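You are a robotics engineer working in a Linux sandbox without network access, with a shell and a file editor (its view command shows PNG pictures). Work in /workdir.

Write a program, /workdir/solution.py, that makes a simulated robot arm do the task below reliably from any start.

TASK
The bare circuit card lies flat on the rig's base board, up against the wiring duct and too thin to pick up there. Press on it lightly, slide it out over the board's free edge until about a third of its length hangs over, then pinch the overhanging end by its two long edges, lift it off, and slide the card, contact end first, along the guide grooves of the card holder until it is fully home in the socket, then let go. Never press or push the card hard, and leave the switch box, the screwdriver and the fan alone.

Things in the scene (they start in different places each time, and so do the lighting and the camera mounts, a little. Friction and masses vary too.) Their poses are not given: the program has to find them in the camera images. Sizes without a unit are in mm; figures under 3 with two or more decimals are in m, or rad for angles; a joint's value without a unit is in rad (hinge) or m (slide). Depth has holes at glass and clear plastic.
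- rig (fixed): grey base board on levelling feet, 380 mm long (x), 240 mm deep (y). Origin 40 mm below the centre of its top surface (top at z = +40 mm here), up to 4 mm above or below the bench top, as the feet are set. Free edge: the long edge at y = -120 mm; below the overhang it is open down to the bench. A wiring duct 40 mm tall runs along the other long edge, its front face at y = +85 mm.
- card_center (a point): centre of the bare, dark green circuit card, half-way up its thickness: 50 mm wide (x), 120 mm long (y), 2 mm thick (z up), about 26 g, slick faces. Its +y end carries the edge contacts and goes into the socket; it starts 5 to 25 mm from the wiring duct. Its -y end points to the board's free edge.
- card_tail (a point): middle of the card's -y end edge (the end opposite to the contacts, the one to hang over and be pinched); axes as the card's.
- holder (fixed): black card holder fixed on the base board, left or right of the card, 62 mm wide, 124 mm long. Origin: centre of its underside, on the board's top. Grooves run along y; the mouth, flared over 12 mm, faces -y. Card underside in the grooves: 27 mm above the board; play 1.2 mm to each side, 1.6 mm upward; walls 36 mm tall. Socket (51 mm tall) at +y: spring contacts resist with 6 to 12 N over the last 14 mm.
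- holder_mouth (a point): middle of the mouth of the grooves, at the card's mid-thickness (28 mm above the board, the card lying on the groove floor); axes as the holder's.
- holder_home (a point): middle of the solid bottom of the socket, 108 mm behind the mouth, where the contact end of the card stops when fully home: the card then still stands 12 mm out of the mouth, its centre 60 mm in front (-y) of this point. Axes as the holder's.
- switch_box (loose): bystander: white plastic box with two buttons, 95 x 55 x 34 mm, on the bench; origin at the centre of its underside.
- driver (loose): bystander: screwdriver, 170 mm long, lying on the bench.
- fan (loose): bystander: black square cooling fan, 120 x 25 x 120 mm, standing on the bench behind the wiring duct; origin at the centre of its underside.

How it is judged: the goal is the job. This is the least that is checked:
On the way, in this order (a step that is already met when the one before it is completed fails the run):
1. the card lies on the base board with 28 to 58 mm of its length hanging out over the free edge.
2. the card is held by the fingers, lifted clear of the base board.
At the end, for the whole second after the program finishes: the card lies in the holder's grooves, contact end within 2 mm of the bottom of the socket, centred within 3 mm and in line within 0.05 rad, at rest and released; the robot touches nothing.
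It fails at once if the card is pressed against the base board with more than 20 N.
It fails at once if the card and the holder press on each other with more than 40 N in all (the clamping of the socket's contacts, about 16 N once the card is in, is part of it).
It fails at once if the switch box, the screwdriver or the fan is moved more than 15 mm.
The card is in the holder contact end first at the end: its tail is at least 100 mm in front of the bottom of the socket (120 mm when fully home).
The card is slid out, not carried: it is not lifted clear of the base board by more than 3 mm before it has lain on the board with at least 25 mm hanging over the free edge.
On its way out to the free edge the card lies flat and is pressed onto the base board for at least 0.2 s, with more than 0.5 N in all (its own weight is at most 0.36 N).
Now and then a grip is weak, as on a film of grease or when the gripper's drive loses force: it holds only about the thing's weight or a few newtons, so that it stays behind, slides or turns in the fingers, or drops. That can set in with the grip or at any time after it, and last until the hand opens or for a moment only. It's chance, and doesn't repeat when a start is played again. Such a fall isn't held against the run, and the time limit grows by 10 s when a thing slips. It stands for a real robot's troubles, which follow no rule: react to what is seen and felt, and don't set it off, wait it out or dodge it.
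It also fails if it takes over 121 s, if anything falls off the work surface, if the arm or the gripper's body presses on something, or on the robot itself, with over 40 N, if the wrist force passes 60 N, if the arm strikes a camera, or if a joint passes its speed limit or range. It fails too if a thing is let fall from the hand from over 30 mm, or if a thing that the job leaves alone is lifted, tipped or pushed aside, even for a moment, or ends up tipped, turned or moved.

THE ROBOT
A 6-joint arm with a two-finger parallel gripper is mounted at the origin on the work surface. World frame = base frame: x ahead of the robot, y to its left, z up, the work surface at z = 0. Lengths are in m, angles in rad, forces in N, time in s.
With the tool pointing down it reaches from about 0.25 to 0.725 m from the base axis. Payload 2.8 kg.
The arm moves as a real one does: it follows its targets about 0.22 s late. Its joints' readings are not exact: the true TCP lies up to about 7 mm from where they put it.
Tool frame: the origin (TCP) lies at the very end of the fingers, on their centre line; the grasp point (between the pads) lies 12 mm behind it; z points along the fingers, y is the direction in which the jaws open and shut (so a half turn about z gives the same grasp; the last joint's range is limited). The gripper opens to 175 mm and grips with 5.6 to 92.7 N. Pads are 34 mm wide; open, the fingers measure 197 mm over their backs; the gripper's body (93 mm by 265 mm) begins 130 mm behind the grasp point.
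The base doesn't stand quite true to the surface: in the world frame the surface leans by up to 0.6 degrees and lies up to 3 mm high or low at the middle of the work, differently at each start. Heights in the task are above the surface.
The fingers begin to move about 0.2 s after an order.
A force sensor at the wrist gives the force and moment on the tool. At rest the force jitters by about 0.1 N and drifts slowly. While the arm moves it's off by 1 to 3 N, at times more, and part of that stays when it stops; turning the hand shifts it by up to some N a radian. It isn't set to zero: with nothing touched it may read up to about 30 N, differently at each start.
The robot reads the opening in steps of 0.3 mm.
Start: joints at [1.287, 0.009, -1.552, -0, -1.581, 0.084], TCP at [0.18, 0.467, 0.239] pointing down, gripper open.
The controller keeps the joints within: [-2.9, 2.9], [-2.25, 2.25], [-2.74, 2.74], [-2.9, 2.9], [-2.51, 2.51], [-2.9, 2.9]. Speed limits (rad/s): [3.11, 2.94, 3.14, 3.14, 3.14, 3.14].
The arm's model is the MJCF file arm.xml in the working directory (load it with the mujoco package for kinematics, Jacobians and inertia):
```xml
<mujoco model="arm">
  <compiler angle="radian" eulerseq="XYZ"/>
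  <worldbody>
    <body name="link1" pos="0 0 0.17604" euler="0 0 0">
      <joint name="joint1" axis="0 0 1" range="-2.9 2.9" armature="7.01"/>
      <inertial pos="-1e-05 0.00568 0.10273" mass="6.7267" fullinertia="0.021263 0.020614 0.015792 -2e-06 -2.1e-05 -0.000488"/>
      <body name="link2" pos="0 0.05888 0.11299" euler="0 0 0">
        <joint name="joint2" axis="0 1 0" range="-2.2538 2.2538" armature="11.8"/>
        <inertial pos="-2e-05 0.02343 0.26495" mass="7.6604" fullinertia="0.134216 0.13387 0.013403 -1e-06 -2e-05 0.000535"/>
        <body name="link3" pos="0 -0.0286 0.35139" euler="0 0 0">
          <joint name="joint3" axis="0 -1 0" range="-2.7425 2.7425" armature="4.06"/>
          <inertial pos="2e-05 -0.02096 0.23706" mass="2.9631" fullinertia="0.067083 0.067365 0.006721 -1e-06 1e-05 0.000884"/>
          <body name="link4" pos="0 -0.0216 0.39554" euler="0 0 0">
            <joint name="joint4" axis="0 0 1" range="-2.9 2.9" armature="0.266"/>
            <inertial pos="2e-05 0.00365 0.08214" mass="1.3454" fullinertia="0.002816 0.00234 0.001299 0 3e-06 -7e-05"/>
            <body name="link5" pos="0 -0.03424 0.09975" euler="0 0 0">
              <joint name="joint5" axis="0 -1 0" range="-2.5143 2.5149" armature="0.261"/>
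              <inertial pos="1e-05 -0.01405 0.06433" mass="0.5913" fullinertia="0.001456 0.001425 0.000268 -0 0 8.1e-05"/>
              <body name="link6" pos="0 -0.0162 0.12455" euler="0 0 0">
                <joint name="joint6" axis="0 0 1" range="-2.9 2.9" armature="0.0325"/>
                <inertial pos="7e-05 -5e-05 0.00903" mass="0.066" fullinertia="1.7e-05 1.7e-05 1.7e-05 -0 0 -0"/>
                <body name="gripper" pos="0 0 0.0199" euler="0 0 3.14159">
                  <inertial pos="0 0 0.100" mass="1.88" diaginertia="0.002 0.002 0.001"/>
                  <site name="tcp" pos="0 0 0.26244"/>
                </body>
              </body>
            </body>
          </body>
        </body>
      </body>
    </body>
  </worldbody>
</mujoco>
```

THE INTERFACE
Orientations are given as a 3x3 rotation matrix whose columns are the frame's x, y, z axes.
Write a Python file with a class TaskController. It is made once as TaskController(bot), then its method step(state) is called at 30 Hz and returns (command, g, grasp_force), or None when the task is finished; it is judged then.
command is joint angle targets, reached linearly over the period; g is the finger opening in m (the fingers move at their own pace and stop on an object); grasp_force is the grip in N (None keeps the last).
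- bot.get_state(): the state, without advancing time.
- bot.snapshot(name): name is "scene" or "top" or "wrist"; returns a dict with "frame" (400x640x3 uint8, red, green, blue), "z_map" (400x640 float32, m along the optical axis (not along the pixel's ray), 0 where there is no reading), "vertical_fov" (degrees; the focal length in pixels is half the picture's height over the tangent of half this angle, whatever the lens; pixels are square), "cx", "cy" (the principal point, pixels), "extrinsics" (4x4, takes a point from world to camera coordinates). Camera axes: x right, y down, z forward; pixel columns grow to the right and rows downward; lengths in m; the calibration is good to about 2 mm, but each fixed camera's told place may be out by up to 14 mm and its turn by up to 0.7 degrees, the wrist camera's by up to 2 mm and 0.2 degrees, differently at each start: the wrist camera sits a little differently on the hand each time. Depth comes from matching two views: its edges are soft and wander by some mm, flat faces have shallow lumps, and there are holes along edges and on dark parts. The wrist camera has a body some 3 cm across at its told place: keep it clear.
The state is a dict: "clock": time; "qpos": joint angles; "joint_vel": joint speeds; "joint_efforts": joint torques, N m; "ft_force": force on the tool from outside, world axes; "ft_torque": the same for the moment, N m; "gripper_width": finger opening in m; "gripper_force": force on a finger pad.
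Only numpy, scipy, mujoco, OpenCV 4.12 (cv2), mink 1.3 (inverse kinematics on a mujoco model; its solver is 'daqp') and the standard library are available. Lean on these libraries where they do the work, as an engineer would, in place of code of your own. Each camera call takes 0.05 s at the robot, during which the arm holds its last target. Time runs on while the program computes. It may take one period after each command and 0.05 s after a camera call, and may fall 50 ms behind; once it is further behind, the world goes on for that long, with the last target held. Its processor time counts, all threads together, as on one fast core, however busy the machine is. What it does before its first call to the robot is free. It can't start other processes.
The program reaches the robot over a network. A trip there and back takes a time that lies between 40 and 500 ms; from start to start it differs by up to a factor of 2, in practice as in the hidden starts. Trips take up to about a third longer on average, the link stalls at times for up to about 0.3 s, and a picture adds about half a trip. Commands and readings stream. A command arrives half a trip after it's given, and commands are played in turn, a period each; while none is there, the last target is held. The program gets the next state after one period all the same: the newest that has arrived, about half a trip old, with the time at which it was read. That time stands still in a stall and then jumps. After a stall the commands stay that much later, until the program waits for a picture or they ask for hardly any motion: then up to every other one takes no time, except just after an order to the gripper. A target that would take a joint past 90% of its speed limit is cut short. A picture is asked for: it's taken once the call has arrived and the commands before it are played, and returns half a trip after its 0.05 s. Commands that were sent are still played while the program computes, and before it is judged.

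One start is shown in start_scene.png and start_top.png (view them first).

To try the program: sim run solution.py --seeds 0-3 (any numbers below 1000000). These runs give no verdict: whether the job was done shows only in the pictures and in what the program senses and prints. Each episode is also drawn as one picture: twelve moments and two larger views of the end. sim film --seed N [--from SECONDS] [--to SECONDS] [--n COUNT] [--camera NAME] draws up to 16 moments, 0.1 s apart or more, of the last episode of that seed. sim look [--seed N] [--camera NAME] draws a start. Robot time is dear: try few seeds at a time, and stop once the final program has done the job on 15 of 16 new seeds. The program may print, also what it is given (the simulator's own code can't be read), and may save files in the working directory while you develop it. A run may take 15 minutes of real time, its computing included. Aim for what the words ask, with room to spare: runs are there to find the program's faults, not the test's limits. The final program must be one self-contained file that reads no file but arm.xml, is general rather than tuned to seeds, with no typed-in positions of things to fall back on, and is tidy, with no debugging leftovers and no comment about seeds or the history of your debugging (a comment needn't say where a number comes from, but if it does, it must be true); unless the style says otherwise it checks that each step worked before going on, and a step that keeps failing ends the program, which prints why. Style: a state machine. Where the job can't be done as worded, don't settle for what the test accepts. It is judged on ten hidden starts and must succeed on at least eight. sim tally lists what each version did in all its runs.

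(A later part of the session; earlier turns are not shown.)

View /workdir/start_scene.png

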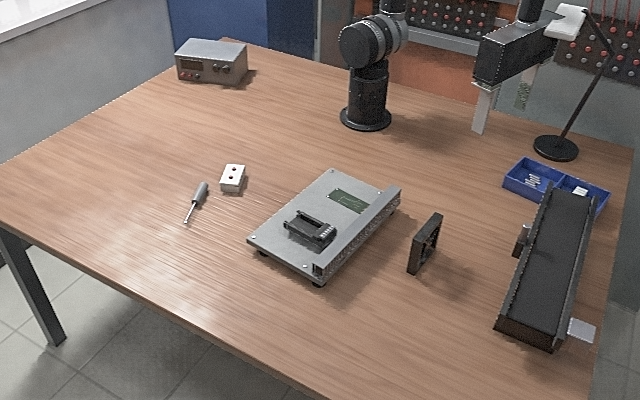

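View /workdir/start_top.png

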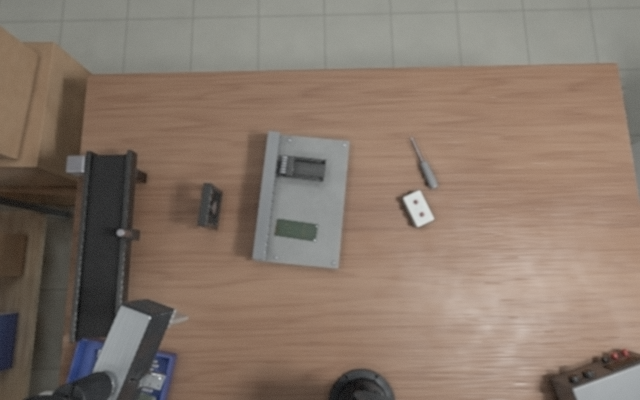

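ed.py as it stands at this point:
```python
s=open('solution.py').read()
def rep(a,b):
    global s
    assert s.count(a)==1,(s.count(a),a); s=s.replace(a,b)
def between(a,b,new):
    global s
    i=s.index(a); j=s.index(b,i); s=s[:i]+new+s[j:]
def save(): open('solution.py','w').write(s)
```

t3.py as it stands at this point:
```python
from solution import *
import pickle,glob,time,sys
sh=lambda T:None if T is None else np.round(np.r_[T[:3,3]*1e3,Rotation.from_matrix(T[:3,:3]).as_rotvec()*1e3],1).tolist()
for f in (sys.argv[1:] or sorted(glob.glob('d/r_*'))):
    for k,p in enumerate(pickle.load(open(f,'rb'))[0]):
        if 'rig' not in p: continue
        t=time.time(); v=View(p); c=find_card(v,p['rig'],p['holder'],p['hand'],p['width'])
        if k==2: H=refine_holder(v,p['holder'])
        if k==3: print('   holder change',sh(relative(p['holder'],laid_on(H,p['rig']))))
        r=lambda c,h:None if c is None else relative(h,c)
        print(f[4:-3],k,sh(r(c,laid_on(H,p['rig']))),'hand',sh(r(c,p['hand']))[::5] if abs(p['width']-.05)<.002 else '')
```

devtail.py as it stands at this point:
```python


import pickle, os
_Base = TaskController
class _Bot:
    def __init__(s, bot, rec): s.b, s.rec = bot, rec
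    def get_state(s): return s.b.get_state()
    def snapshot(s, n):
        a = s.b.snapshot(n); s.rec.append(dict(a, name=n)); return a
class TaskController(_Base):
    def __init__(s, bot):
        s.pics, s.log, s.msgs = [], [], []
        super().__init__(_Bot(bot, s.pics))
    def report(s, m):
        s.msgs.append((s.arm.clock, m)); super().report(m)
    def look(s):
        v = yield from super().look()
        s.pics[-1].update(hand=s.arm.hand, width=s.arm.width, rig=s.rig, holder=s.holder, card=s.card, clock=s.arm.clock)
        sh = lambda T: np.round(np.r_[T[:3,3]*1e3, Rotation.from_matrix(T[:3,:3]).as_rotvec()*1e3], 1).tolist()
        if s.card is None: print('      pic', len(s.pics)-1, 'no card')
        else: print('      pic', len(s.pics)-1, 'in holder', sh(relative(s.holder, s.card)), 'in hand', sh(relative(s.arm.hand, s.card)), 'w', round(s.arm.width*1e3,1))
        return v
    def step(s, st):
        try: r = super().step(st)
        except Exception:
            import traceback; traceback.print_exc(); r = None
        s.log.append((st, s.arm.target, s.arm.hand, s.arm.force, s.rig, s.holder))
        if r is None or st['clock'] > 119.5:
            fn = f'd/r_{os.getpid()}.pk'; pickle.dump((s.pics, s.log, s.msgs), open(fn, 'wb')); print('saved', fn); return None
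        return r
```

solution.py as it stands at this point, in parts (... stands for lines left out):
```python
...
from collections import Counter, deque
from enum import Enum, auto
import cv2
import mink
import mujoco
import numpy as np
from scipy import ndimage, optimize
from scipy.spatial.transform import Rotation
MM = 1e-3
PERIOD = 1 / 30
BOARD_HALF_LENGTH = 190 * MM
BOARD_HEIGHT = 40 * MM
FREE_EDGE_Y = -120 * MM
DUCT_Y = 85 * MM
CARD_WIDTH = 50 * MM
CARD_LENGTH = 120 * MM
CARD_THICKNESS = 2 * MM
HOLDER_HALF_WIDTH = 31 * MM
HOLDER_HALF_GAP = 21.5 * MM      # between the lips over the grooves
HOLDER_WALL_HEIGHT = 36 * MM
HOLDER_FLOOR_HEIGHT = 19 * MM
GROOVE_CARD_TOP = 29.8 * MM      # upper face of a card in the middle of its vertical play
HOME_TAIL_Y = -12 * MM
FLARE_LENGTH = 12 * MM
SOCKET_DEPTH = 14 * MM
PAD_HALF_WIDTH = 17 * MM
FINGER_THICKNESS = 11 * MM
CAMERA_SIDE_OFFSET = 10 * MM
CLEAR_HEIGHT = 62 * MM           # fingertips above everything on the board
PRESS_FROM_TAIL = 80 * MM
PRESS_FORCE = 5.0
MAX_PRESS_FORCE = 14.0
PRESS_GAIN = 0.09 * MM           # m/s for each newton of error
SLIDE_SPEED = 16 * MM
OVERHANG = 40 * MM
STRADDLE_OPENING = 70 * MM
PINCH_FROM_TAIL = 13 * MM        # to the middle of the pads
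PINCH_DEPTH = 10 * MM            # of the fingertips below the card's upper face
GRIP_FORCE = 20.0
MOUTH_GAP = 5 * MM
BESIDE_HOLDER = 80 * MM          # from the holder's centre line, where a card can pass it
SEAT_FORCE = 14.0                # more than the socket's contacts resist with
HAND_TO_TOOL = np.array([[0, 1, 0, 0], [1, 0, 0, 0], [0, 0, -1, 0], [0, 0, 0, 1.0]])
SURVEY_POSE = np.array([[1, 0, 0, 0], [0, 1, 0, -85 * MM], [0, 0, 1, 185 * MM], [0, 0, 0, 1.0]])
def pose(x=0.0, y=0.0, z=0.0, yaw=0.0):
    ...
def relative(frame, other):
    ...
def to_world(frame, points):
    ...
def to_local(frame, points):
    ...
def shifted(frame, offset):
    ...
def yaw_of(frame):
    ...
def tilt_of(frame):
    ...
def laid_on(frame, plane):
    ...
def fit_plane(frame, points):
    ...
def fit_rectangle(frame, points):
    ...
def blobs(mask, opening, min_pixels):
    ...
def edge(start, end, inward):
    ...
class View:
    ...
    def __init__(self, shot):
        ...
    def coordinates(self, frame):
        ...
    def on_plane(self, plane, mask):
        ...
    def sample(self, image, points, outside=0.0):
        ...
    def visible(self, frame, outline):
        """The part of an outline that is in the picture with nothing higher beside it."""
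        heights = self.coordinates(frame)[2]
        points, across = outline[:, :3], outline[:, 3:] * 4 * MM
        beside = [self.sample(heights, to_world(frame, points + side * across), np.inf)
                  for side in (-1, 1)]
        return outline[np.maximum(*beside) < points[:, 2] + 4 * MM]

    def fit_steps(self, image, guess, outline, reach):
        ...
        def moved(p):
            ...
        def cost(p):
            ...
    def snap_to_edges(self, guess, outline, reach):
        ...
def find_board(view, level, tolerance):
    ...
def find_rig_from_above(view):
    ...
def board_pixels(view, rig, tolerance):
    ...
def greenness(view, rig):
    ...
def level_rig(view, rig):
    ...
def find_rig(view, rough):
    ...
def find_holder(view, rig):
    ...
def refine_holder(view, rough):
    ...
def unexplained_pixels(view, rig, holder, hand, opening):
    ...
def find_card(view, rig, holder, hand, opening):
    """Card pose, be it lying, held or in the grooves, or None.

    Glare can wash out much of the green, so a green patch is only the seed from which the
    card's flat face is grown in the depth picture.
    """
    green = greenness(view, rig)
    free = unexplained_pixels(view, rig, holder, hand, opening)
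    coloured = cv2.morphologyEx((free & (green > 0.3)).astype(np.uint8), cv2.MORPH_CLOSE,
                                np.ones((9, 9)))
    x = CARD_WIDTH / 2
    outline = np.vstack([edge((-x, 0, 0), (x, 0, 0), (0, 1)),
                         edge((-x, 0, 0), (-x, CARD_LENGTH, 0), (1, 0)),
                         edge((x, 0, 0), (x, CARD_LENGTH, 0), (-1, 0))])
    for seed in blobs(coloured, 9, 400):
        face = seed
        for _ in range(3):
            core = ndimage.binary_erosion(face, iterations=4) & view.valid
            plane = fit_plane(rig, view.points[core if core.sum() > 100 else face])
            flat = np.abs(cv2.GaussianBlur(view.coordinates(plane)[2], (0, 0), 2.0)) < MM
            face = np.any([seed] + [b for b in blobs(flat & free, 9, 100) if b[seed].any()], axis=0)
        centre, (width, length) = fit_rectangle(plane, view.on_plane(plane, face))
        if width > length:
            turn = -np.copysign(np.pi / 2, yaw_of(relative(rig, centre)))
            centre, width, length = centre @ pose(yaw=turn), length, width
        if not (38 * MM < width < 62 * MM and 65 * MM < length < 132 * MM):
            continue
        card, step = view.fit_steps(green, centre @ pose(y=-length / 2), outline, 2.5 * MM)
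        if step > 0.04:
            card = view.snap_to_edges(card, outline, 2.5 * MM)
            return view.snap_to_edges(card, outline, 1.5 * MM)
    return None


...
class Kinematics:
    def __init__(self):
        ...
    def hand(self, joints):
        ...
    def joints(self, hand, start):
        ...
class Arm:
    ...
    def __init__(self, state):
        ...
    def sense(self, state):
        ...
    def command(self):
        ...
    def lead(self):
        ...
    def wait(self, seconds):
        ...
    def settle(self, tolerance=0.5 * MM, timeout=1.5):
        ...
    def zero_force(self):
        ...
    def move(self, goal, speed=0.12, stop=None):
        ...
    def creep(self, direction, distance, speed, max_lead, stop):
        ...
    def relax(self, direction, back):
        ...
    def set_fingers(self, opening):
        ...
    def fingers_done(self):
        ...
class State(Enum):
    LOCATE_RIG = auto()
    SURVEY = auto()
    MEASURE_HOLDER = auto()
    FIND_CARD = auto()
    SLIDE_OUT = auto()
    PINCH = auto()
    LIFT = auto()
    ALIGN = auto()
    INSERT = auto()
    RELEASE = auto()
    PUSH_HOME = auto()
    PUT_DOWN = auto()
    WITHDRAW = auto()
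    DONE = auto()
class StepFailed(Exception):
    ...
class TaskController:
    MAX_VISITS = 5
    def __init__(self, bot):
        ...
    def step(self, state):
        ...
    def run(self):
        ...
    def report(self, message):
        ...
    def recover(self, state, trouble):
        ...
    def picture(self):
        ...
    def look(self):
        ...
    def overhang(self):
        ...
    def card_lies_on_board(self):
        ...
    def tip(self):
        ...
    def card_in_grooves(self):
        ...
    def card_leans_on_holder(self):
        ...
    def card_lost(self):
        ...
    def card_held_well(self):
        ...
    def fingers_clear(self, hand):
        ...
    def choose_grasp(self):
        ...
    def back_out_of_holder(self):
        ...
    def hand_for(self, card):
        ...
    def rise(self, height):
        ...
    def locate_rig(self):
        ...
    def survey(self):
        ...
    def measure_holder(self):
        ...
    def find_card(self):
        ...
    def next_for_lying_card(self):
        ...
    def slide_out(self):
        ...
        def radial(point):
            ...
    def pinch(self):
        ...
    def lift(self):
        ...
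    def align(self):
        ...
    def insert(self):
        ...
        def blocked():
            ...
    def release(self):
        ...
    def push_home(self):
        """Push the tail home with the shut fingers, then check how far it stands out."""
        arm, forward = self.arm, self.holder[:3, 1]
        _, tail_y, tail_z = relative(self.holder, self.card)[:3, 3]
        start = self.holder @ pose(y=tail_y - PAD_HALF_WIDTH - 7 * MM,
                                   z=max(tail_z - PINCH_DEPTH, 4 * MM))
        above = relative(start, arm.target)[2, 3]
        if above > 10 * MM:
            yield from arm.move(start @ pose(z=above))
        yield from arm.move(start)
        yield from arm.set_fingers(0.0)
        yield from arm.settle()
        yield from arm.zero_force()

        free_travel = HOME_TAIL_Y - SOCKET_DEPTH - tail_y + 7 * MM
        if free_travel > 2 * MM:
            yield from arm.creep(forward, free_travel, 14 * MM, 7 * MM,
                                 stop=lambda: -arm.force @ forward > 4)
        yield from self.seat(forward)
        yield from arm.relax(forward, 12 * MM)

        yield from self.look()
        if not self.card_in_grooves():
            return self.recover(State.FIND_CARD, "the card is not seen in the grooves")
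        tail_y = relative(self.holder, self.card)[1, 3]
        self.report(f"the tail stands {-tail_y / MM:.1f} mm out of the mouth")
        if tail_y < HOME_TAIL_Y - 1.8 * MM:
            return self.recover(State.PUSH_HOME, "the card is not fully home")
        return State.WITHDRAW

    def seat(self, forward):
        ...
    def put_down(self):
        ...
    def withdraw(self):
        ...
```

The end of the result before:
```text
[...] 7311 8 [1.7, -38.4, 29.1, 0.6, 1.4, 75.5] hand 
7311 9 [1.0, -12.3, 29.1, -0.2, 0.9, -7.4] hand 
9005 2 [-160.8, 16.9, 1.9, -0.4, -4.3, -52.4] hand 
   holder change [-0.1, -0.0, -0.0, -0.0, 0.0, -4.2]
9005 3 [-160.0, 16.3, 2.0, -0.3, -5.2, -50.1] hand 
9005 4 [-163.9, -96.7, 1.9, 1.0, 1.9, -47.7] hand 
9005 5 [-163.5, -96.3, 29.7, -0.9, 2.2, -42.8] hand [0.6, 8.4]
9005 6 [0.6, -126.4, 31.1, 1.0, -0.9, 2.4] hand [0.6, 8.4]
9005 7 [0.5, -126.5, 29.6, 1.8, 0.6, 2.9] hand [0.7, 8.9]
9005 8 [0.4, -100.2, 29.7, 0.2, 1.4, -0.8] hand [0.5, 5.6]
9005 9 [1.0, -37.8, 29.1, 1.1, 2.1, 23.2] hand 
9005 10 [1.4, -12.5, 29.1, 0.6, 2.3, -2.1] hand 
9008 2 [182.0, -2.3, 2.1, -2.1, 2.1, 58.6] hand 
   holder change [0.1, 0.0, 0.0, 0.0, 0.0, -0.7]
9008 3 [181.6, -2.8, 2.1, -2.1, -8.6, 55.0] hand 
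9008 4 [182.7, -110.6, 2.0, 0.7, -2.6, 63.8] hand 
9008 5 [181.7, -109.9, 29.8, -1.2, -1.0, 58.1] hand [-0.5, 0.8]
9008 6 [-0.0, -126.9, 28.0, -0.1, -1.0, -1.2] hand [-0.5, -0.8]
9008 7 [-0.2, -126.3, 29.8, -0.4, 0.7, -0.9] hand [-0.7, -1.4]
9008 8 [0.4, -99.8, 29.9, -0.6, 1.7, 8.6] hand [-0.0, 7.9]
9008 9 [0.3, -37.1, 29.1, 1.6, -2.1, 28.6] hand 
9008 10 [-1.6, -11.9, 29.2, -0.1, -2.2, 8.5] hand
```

```bash
cd /workdir; cat > t4.py <<'E'
from solution import *
import pickle,sys
log=[]
o=View.snap_to_edges
def sn(s,g,out,r):
    res=o(s,g,out,r); log.append((g,s.visible(g,out),res)); return res
View.snap_to_edges=sn
ims=[]
for a in sys.argv[1:]:
    f,k=a.split(':'); p=pickle.load(open(f'd/r_{f}.pk','rb'))[0][int(k)]; v=View(p); log.clear()
    if k=='2': refine_holder(v,p['holder']); z=36
    else: find_card(v,p['rig'],p['holder'],p['hand'],p['width']); z=0
    H=log[0][0]; X,Y=np.meshgrid(np.arange(-40,40,.17),np.arange(125,-10,-.17))
    P=to_world(H,np.c_[X.ravel(),Y.ravel(),np.full(X.size,z)]*MM); im=(255*(v.sample(v.colour.mean(2),P).reshape(X.shape)/255)**.6).astype('u1'); im=cv2.cvtColor(im,cv2.COLOR_GRAY2BGR)
    for fr,c in((log[0][0],(255,0,0)),(log[-1][2],(0,0,255))):
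        for x,y,_ in to_world(relative(H,fr),log[0][1][::2,:3])/MM: cv2.circle(im,(int((x+40)/.17),int((125-y)/.17)),1,c,-1)
    ims.append(im)
cv2.imwrite('m.png',np.hstack(ims))
E
python t4.py 5103:2 9005:2 7311:8 7309:8
```

View /workdir/m.png

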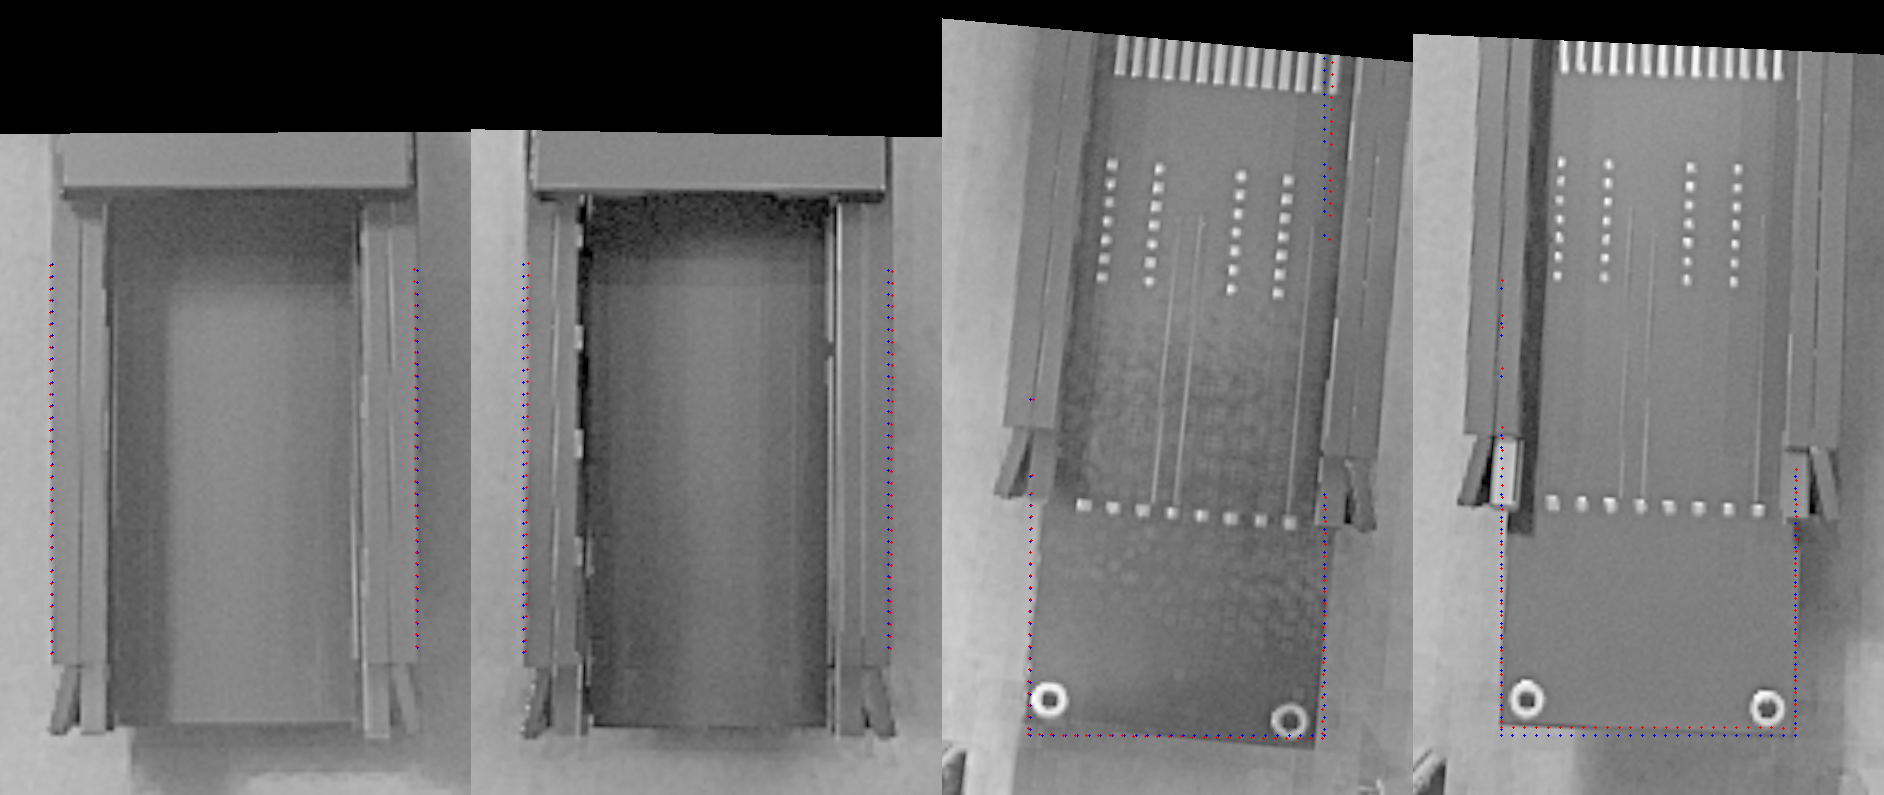

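```bash
cd /workdir; python - <<'E'
from ed import *
between("        centre, (width, length) = fit_rectangle(plane, view.on_plane(plane, face))","        if not (38",'''        points = view.on_plane(plane, face)
        axis = np.linalg.eigh(np.cov(to_local(plane, points)[:, :2].T))[1][:, 1]
        plane = plane @ pose(yaw=np.arctan(-axis[0] / axis[1]))
        local = to_local(plane, points)[:, :2]
        low, high = np.percentile(local, [0.3, 99.7], axis=0)
        width, length = high - low
''')
rep("        card, step = view.fit_steps(green, centre @ pose(y=-length / 2), outline, 2.5 * MM)","        tail = plane @ pose((low[0] + high[0]) / 2, low[1])\n        card, step = view.fit_steps(green, tail, outline, 2.5 * MM)")
rep("points[:, 2] + 4 * MM]","points[:, 2] + 3 * MM]")
save()
E
OMP_NUM_THREADS=1 python t3.py
```

```text
5102 2 [161.8, 9.3, 2.2, -0.8, 1.1, 74.3] hand 
   holder change [-0.2, 0.0, 0.0, -0.0, 0.0, 3.1]
5102 3 [166.7, -105.8, 2.0, 0.6, -0.2, 69.1] hand 
5102 4 [167.1, -104.7, 29.6, -0.1, -2.1, 78.0] hand [0.2, 3.8]
5102 5 [-0.3, -126.4, 28.8, -0.5, 0.2, -5.1] hand [0.3, 5.2]
5102 6 [-0.3, -126.2, 29.7, -0.2, 1.6, -3.3] hand [0.2, 4.0]
5102 7 [-0.2, -99.1, 29.8, -1.0, 1.1, -3.3] hand [0.2, 4.1]
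5102 8 [0.6, -38.5, 29.0, 0.1, -0.9, 5.5] hand 
5102 9 [0.7, -38.7, 29.0, 0.7, -1.4, 13.1] hand 
5102 10 [0.7, -11.5, 29.0, -0.3, -0.7, 12.2] hand 
5103 2 [170.1, -8.5, 2.0, 0.2, 4.3, -17.3] hand 
   holder change [0.7, -0.0, 0.0, 0.0, -0.0, 21.3]
5103 3 [166.8, -106.9, 2.0, -0.3, 1.3, -22.6] hand 
5103 4 [164.8, -106.5, 1.8, 1.5, -0.2, -15.8] hand 
5103 5 [164.7, -106.8, 1.9, 0.3, 0.2, -17.2] hand 
5103 6 [163.4, -106.0, 29.9, -71.8, -5.0, -9.4] hand [-1.7, 0.6]
5103 7 [163.8, -110.8, 1.9, 0.0, 1.1, -10.6] hand 
5103 8 [162.2, -110.2, 29.6, -0.6, 1.4, -16.8] hand [-2.0, -15.3]
5103 9 [-3.7, -126.2, 28.5, 0.7, -2.4, -22.7] hand [-1.8, -12.9]
5103 10 [-3.4, -126.3, 30.4, 1.1, 0.1, -23.0] hand [-1.8, -13.6]
5103 11 [-3.7, -126.2, 29.9, -0.3, 1.7, -24.1] hand [-1.8, -13.4]
5103 12 [-3.1, -99.2, 29.7, -1.5, 1.4, -20.3] hand [-1.6, -9.4]
5103 13 [-1.4, -38.6, 29.0, 0.6, -1.1, -11.4] hand 
5103 14 [0.2, -11.5, 29.1, -0.3, -1.9, 1.2] hand 
7304 2 [177.1, -7.2, 2.0, 0.0, 3.2, -47.0] hand 
   holder change [0.6, -0.0, 0.0, 0.0, 0.0, 1.4]
7304 3 [175.7, -107.2, 2.0, 0.5, 2.7, -43.7] hand 
7304 4 [175.7, -106.7, 29.6, -1.2, 1.4, -41.0] hand [0.1, 3.0]
7304 5 [-1.0, -125.6, 28.7, -0.6, -0.8, -7.1] hand [0.1, 1.5]
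7304 6 [-0.5, -126.2, 29.8, 1.3, -2.3, -2.6] hand [0.1, 2.2]
7304 7 [-0.8, -99.1, 29.7, 0.5, -0.5, -3.9] hand [0.0, 0.9]
7304 8 [-0.6, -36.6, 29.0, -0.0, 0.5, -31.9] hand 
7304 9 [-0.2, -11.9, 29.0, 0.1, 1.3, -16.1] hand 
7305 2 [154.9, 4.1, 1.9, 0.3, 3.0, -18.1] hand 
   holder change [-0.1, -0.0, 0.0, 0.0, 0.0, -2.1]
7305 3 [159.3, -104.0, 2.0, 0.7, 2.0, -18.1] hand 
7305 4 [158.9, -104.2, 1.8, 1.4, -1.1, -17.0] hand 
7305 5 [159.4, -104.8, 1.9, 1.3, 4.3, -18.6] hand 
7305 6 [159.8, -103.8, 29.3, -0.3, 1.0, -7.6] hand [0.4, 11.3]
7305 7 [0.0, -126.0, 28.2, -0.1, -0.2, -1.7] hand [0.4, 9.7]
7305 8 [-0.1, -125.7, 29.8, -0.7, 0.5, -2.1] hand [0.4, 10.7]
7305 9 [-0.8, -98.9, 29.8, -0.3, -0.0, -14.7] hand [-0.2, -1.3]
7305 10 [0.2, -36.7, 28.9, 0.1, -0.7, -27.5] hand 
7305 11 [0.6, -11.6, 28.9, 0.7, -3.6, -6.5] hand 
7309 2 [-165.5, -10.7, 2.1, -0.8, -1.6, -29.7] hand 
   holder change [-0.6, 0.0, -0.0, 0.0, 0.0, -2.9]
7309 3 [-163.9, -120.4, 2.2, -1.1, 0.6, -28.6] hand 
7309 4 [-163.3, -119.3, 29.7, -1.7, 0.6, -16.8] hand [0.7, 11.2]
7309 5 [0.6, -126.0, 31.3, 1.5, 0.6, 0.2] hand [0.5, 9.8]
7309 6 [0.7, -126.5, 29.8, 0.9, 1.7, 0.5] hand [0.5, 9.3]
7309 7 [0.6, -98.4, 29.7, -0.5, -1.8, 1.3] hand [0.5, 9.3]
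7309 8 [0.7, -36.5, 29.0, 0.9, 2.4, -4.8] hand 
7309 9 [0.2, -11.7, 29.1, 0.2, 0.7, -8.9] hand 
7311 2 [168.6, 2.4, 2.1, -0.2, 2.8, -42.3] hand 
   holder change [-0.1, 0.0, 0.0, 0.0, 0.0, -1.2]
7311 3 [168.6, -106.5, 2.1, -0.4, 2.6, -37.7] hand 
7311 4 [169.0, -106.1, 29.7, -0.8, 0.4, -29.2] hand [0.4, 7.3]
7311 5 [0.5, -126.9, 28.5, -0.8, -0.8, 1.1] hand [0.3, 6.4]
7311 6 [0.4, -126.2, 29.7, 1.1, 0.4, 2.1] hand [0.3, 5.9]
7311 7 [0.3, -99.3, 29.7, 1.6, 0.7, 0.8] hand [0.2, 4.7]
7311 8 [0.1, -38.0, 29.1, 0.5, 1.4, -25.5] hand 
7311 9 [0.7, -12.3, 29.1, -0.2, 0.9, -8.8] hand 
9005 2 [-160.7, 16.9, 1.9, -0.4, -4.3, -51.6] hand 
   holder change [-0.1, -0.0, -0.0, -0.0, 0.0, -4.2]
9005 3 [-160.0, 16.3, 2.0, -0.3, -5.2, -50.1] hand 
9005 4 [-163.9, -96.7, 1.9, 1.0, 1.9, -47.7] hand 
9005 5 [-163.5, -96.3, 29.7, -0.9, 2.2, -43.0] hand [0.6, 8.3]
9005 6 [0.6, -126.4, 31.1, 1.0, -0.9, 2.4] hand [0.6, 8.4]
9005 7 [0.5, -126.5, 29.6, 1.8, 0.6, 3.0] hand [0.7, 9.0]
9005 8 [0.4, -100.2, 29.7, 0.2, 1.4, -1.6] hand [0.5, 4.8]
9005 9 [0.6, -37.8, 29.1, 1.1, 2.2, -4.8] hand 
9005 10 [0.9, -12.5, 29.1, 0.6, 2.3, -3.2] hand 
9008 2 [182.0, -2.3, 2.1, -2.1, 2.1, 58.3] hand 
   holder change [0.1, 0.0, 0.0, 0.0, 0.0, -0.7]
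9008 3 [181.6, -2.8, 2.1, -2.1, -8.6, 55.1] hand 
9008 4 [182.7, -110.6, 2.0, 0.7, -2.6, 63.8] hand 
9008 5 [181.7, -109.9, 29.8, -1.2, -1.0, 57.9] hand [-0.6, 0.6]
9008 6 [-0.1, -126.9, 28.0, -0.1, -1.0, -1.6] hand [-0.6, -1.2]
9008 7 [-0.2, -126.4, 29.8, -0.4, 0.7, -0.9] hand [-0.7, -1.4]
9008 8 [0.0, -99.8, 29.9, -0.7, 1.7, 0.9] hand [-0.4, 0.3]
9008 9 [0.4, -37.0, 29.1, 1.6, -2.1, 29.0] hand 
9008 10 [-1.3, -11.9, 29.2, -0.1, -2.2, 11.2] hand
```

```bash
cd /workdir; python - <<'E'
from ed import *
rep("HOME_TAIL_Y - 1.8 * MM","HOME_TAIL_Y - 1.5 * MM"); save()
t=open('devtail.py').read()
t=t.replace("        s.log.append(","""        if r is not None and FAULT:
            name, delay, frames, g = FAULT
            if not hasattr(s, 'k') and s.msgs and s.msgs[-1][1] == name: s.k = 0
            if hasattr(s, 'k'):
                s.k += 1
                if 0 <= s.k - delay * 30 < frames: r = (r[0], g if g else r[1], 5.6)
        s.log.append(""")
open('devtail.py','w').write(t)
E
cat > run.sh <<'E'
n=dev_$$.py; (cat solution.py; echo "FAULT = ${2:-None}"; cat devtail.py) > $n; sim run $n --seeds $1; rm $n
E
sh run.sh 10 "('ALIGN',1.5,20,0.055)"; sh run.sh 11 "('INSERT',0.4,3,0.052)"; sh run.sh 12 "('INSERT',1.9,20,0.056)"
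```

```text
seed 10: ran (50.71 s, 1.08 s of it while the program computed)
  peaks (forces smoothed over 0.04 s; joint_speed as a share of its limit): {'wrist_N': 7.21, 'joint_speed': 0.34}
  printed:
       0.0 s  LOCATE_RIG
       0.3 s  SURVEY
       4.3 s  MEASURE_HOLDER
          pic 2 in holder [168.9, 17.1, 2.1, -1.3, 0.6, 42.7] in hand [178.9, 62.1, -59.0, -1.9, 0.6, 42.7] w 0.3
       6.8 s  the card's overhang is -76 mm
       6.8 s  SLIDE_OUT
      22.7 s  FIND_CARD
          pic 3 in holder [168.1, -98.5, 2.0, -0.6, -2.1, 56.9] in hand [-0.9, 25.7, -61.4, -2.3, -2.1, 32.9] w 0.3
      25.8 s  the card's overhang is 39 mm
      25.8 s  PINCH
      30.1 s  LIFT
          pic 4 in holder [166.0, -98.1, 29.5, 0.4, 1.3, 42.5] in hand [-2.0, -12.5, 9.9, 0.7, 1.0, -14.5] w 49.6
      32.0 s  ALIGN
          pic 5 in holder [54.5, -174.7, -40.9, 1.7, -0.4, 8.9] in hand [51.6, -63.0, -59.8, 2.6, 0.8, -5.5] w 34.9
      35.4 s  the card has slipped in the fingers
      35.4 s  PUT_DOWN
      36.2 s  FIND_CARD
          pic 6 in holder [54.9, -188.3, -40.9, 2.1, 0.8, 9.1] in hand [51.3, -39.0, -102.9, 1.9, 0.9, -15.2] w 70.1
      38.5 s  the card is neither on the board nor on the holder
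      38.5 s  FIND_CARD
          pic 7 no card
          pic 8 in holder [54.3, -184.3, -42.3, 6.9, -4.9, 11.3] in hand [-33.5, -133.4, -226.2, -4.5, -5.3, -12.9] w 70.1
      43.7 s  the card is neither on the board nor on the holder
      43.7 s  FIND_CARD
          pic 9 in holder [54.6, -144.2, -50.0, 95.5, 1.4, 7.9] in hand [1.2, 61.0, -104.0, 10.7, 0.2, -16.5] w 70.1
      46.7 s  the card is neither on the board nor on the holder
      46.7 s  FIND_CARD
          pic 10 in holder [55.0, -185.9, -40.9, 1.1, -2.4, 8.5] in hand [-0.5, -12.5, -115.2, 96.7, -3.1, -16.0] w 70.1
      49.2 s  the card is neither on the board nor on the holder
      49.2 s  giving up: FIND_CARD was tried 5 times; the card is neither on the board nor on the holder
    saved d/r_13637.pk
seed 10 drawn, picture: /workdir/pics/film_14_10.png
1 run
seed 11: ran (50.86 s, 1.51 s of it while the program computed)
  peaks (forces smoothed over 0.04 s; joint_speed as a share of its limit): {'wrist_N': 8.56, 'joint_speed': 0.35}
  printed:
    numpy/_core/fromnumeric.py:3860: RuntimeWarning: Mean of empty slice.
      return _methods._mean(a, axis=axis, dtype=dtype,
    numpy/_core/_methods.py:136: RuntimeWarning: invalid value encountered in divide
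      ret = um.true_divide(
    numpy/_core/_methods.py:144: RuntimeWarning: invalid value encountered in scalar divide
      ret = ret.dtype.type(ret / rcount)
       0.0 s  LOCATE_RIG
       0.4 s  SURVEY
       4.0 s  MEASURE_HOLDER
          pic 2 in holder [-190.0, 7.1, 2.0, -0.5, -2.9, -31.3] in hand [-180.0, 52.1, -61.4, -1.5, -2.6, -31.3] w 0.3
       6.7 s  the card's overhang is -78 mm
       6.7 s  SLIDE_OUT
      21.5 s  FIND_CARD
          pic 3 in holder [-187.8, -112.0, 1.9, 1.8, -1.6, -44.6] in hand [-1.0, 23.2, -58.0, 0.9, -1.5, -44.2] w 0.3
      24.3 s  the card's overhang is 42 mm
      24.3 s  PINCH
      28.5 s  LIFT
          pic 4 in holder [-186.7, -111.5, 29.5, -0.8, -0.2, -29.0] in hand [1.0, -12.4, 9.6, 0.0, -0.4, 15.7] w 49.6
      30.3 s  ALIGN
          pic 5 in holder [0.1, -124.9, 32.1, 1.1, 1.7, 1.1] in hand [1.2, -12.3, 9.8, -0.4, 1.0, 16.8] w 49.6
          pic 6 in holder [-0.1, -125.0, 29.8, -0.1, -1.6, -1.1] in hand [1.1, -12.0, 9.7, 0.1, -0.7, 16.6] w 49.6
      35.3 s  INSERT
          pic 7 in holder [1.0, -200.3, -38.6, 0.2, 3.1, 1.5] in hand [3.1, -85.7, -59.0, 1.1, 4.6, 18.2] w 34.9
      38.1 s  the card did not enter the grooves
      38.1 s  PUT_DOWN
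      39.0 s  FIND_CARD
          pic 8 in holder [1.5, -200.0, -38.5, -2.0, -0.6, 2.8] in hand [2.7, -47.6, -100.5, -2.1, -0.5, 3.3] w 70.1
      41.4 s  the card is neither on the board nor on the holder
      41.4 s  FIND_CARD
          pic 9 no card
          pic 10 no card
      47.2 s  the card is not seen
      47.2 s  FIND_CARD
          pic 11 no card
      48.4 s  the card is not seen
      48.4 s  FIND_CARD
          pic 12 no card
      49.3 s  the card is not seen
      49.3 s  giving up: FIND_CARD was tried 5 times; the card is not seen
    saved d/r_14706.pk
seed 11 drawn, picture: /workdir/pics/film_15_11.png
1 run
seed 12: ran (79.48 s, 1.62 s of it while the program computed)
  peaks (forces smoothed over 0.04 s; joint_speed as a share of its limit): {'wrist_N': 16.09, 'joint_speed': 0.35}
  printed:
       0.0 s  LOCATE_RIG
       0.3 s  SURVEY
       3.7 s  MEASURE_HOLDER
          pic 2 in holder [177.8, 10.2, 2.0, -0.2, 2.9, -64.1] in hand [187.7, 55.2, -59.6, -1.1, 2.8, -64.1] w 0.3
       6.0 s  the card's overhang is -75 mm
       6.0 s  SLIDE_OUT
      24.2 s  FIND_CARD
          pic 3 in holder [173.9, -104.4, 1.9, 0.4, 1.4, -53.6] in hand [0.3, 26.1, -61.4, -2.6, 0.9, -44.2] w 0.3
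      26.9 s  the card's overhang is 39 mm
      26.9 s  PINCH
      30.9 s  LIFT
          pic 4 in holder [173.3, -105.0, 29.3, -0.0, -0.6, -54.5] in hand [-0.6, -13.4, 9.3, 1.8, -0.3, -0.8] w 49.6
      32.8 s  ALIGN
          pic 5 in holder [0.0, -124.8, 28.6, 0.3, 3.1, -0.5] in hand [-0.5, -13.5, 9.4, 2.3, 2.8, -1.0] w 49.6
          pic 6 in holder [0.0, -124.9, 29.9, 0.2, -2.6, 0.3] in hand [-0.5, -13.4, 9.5, 2.2, 0.3, -0.7] w 49.6
      37.4 s  INSERT
          pic 7 in holder [-0.3, -115.2, -13.1, 291.6, 2.9, -9.5] in hand [-1.0, -18.6, -33.4, 293.5, 5.8, -11.0] w 34.9
      41.9 s  the card did not enter the grooves
      41.9 s  PUT_DOWN
      42.6 s  FIND_CARD
          pic 8 in holder [-0.5, -115.6, -12.3, 283.4, 2.4, -11.3] in hand [-1.0, 18.8, -74.1, 282.6, 3.4, -2.2] w 70.1
      44.7 s  PINCH
      48.9 s  LIFT
          pic 9 in holder [-1.1, -122.5, 20.6, -0.6, 1.0, -13.0] in hand [-0.6, -15.1, 9.1, 0.3, 1.3, -0.9] w 49.6
      51.0 s  ALIGN
          pic 10 in holder [0.5, -125.0, 30.8, -0.4, -5.5, 0.3] in hand [-0.5, -15.0, 9.4, -0.3, -2.5, -0.8] w 49.6
          pic 11 in holder [-0.1, -125.1, 29.6, -0.4, 3.1, -0.3] in hand [-0.5, -15.0, 9.2, -0.7, 0.9, -1.1] w 49.6
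      53.9 s  INSERT
          pic 12 in holder [0.1, -97.8, 29.6, -0.5, 4.3, 4.6] in hand [-0.3, -14.9, 9.1, 0.3, 1.5, 3.8] w 49.6
      62.2 s  RELEASE
          pic 13 in holder [0.5, -38.6, 28.9, -0.5, -0.9, -5.7] in hand [0.4, 22.7, 8.5, 1.9, -4.2, -7.3] w 70.1
      64.2 s  PUSH_HOME
          pic 14 in holder [1.2, -11.7, 28.9, -0.7, 0.1, 3.1] in hand [1.2, 28.1, 10.0, -0.3, 0.4, 3.1] w 0.3
      76.9 s  the tail stands 11.7 mm out of the mouth
      76.9 s  WITHDRAW
      78.0 s  done
    saved d/r_15856.pk
seed 12 drawn, picture: /workdir/pics/film_16_12.png
1 run
```

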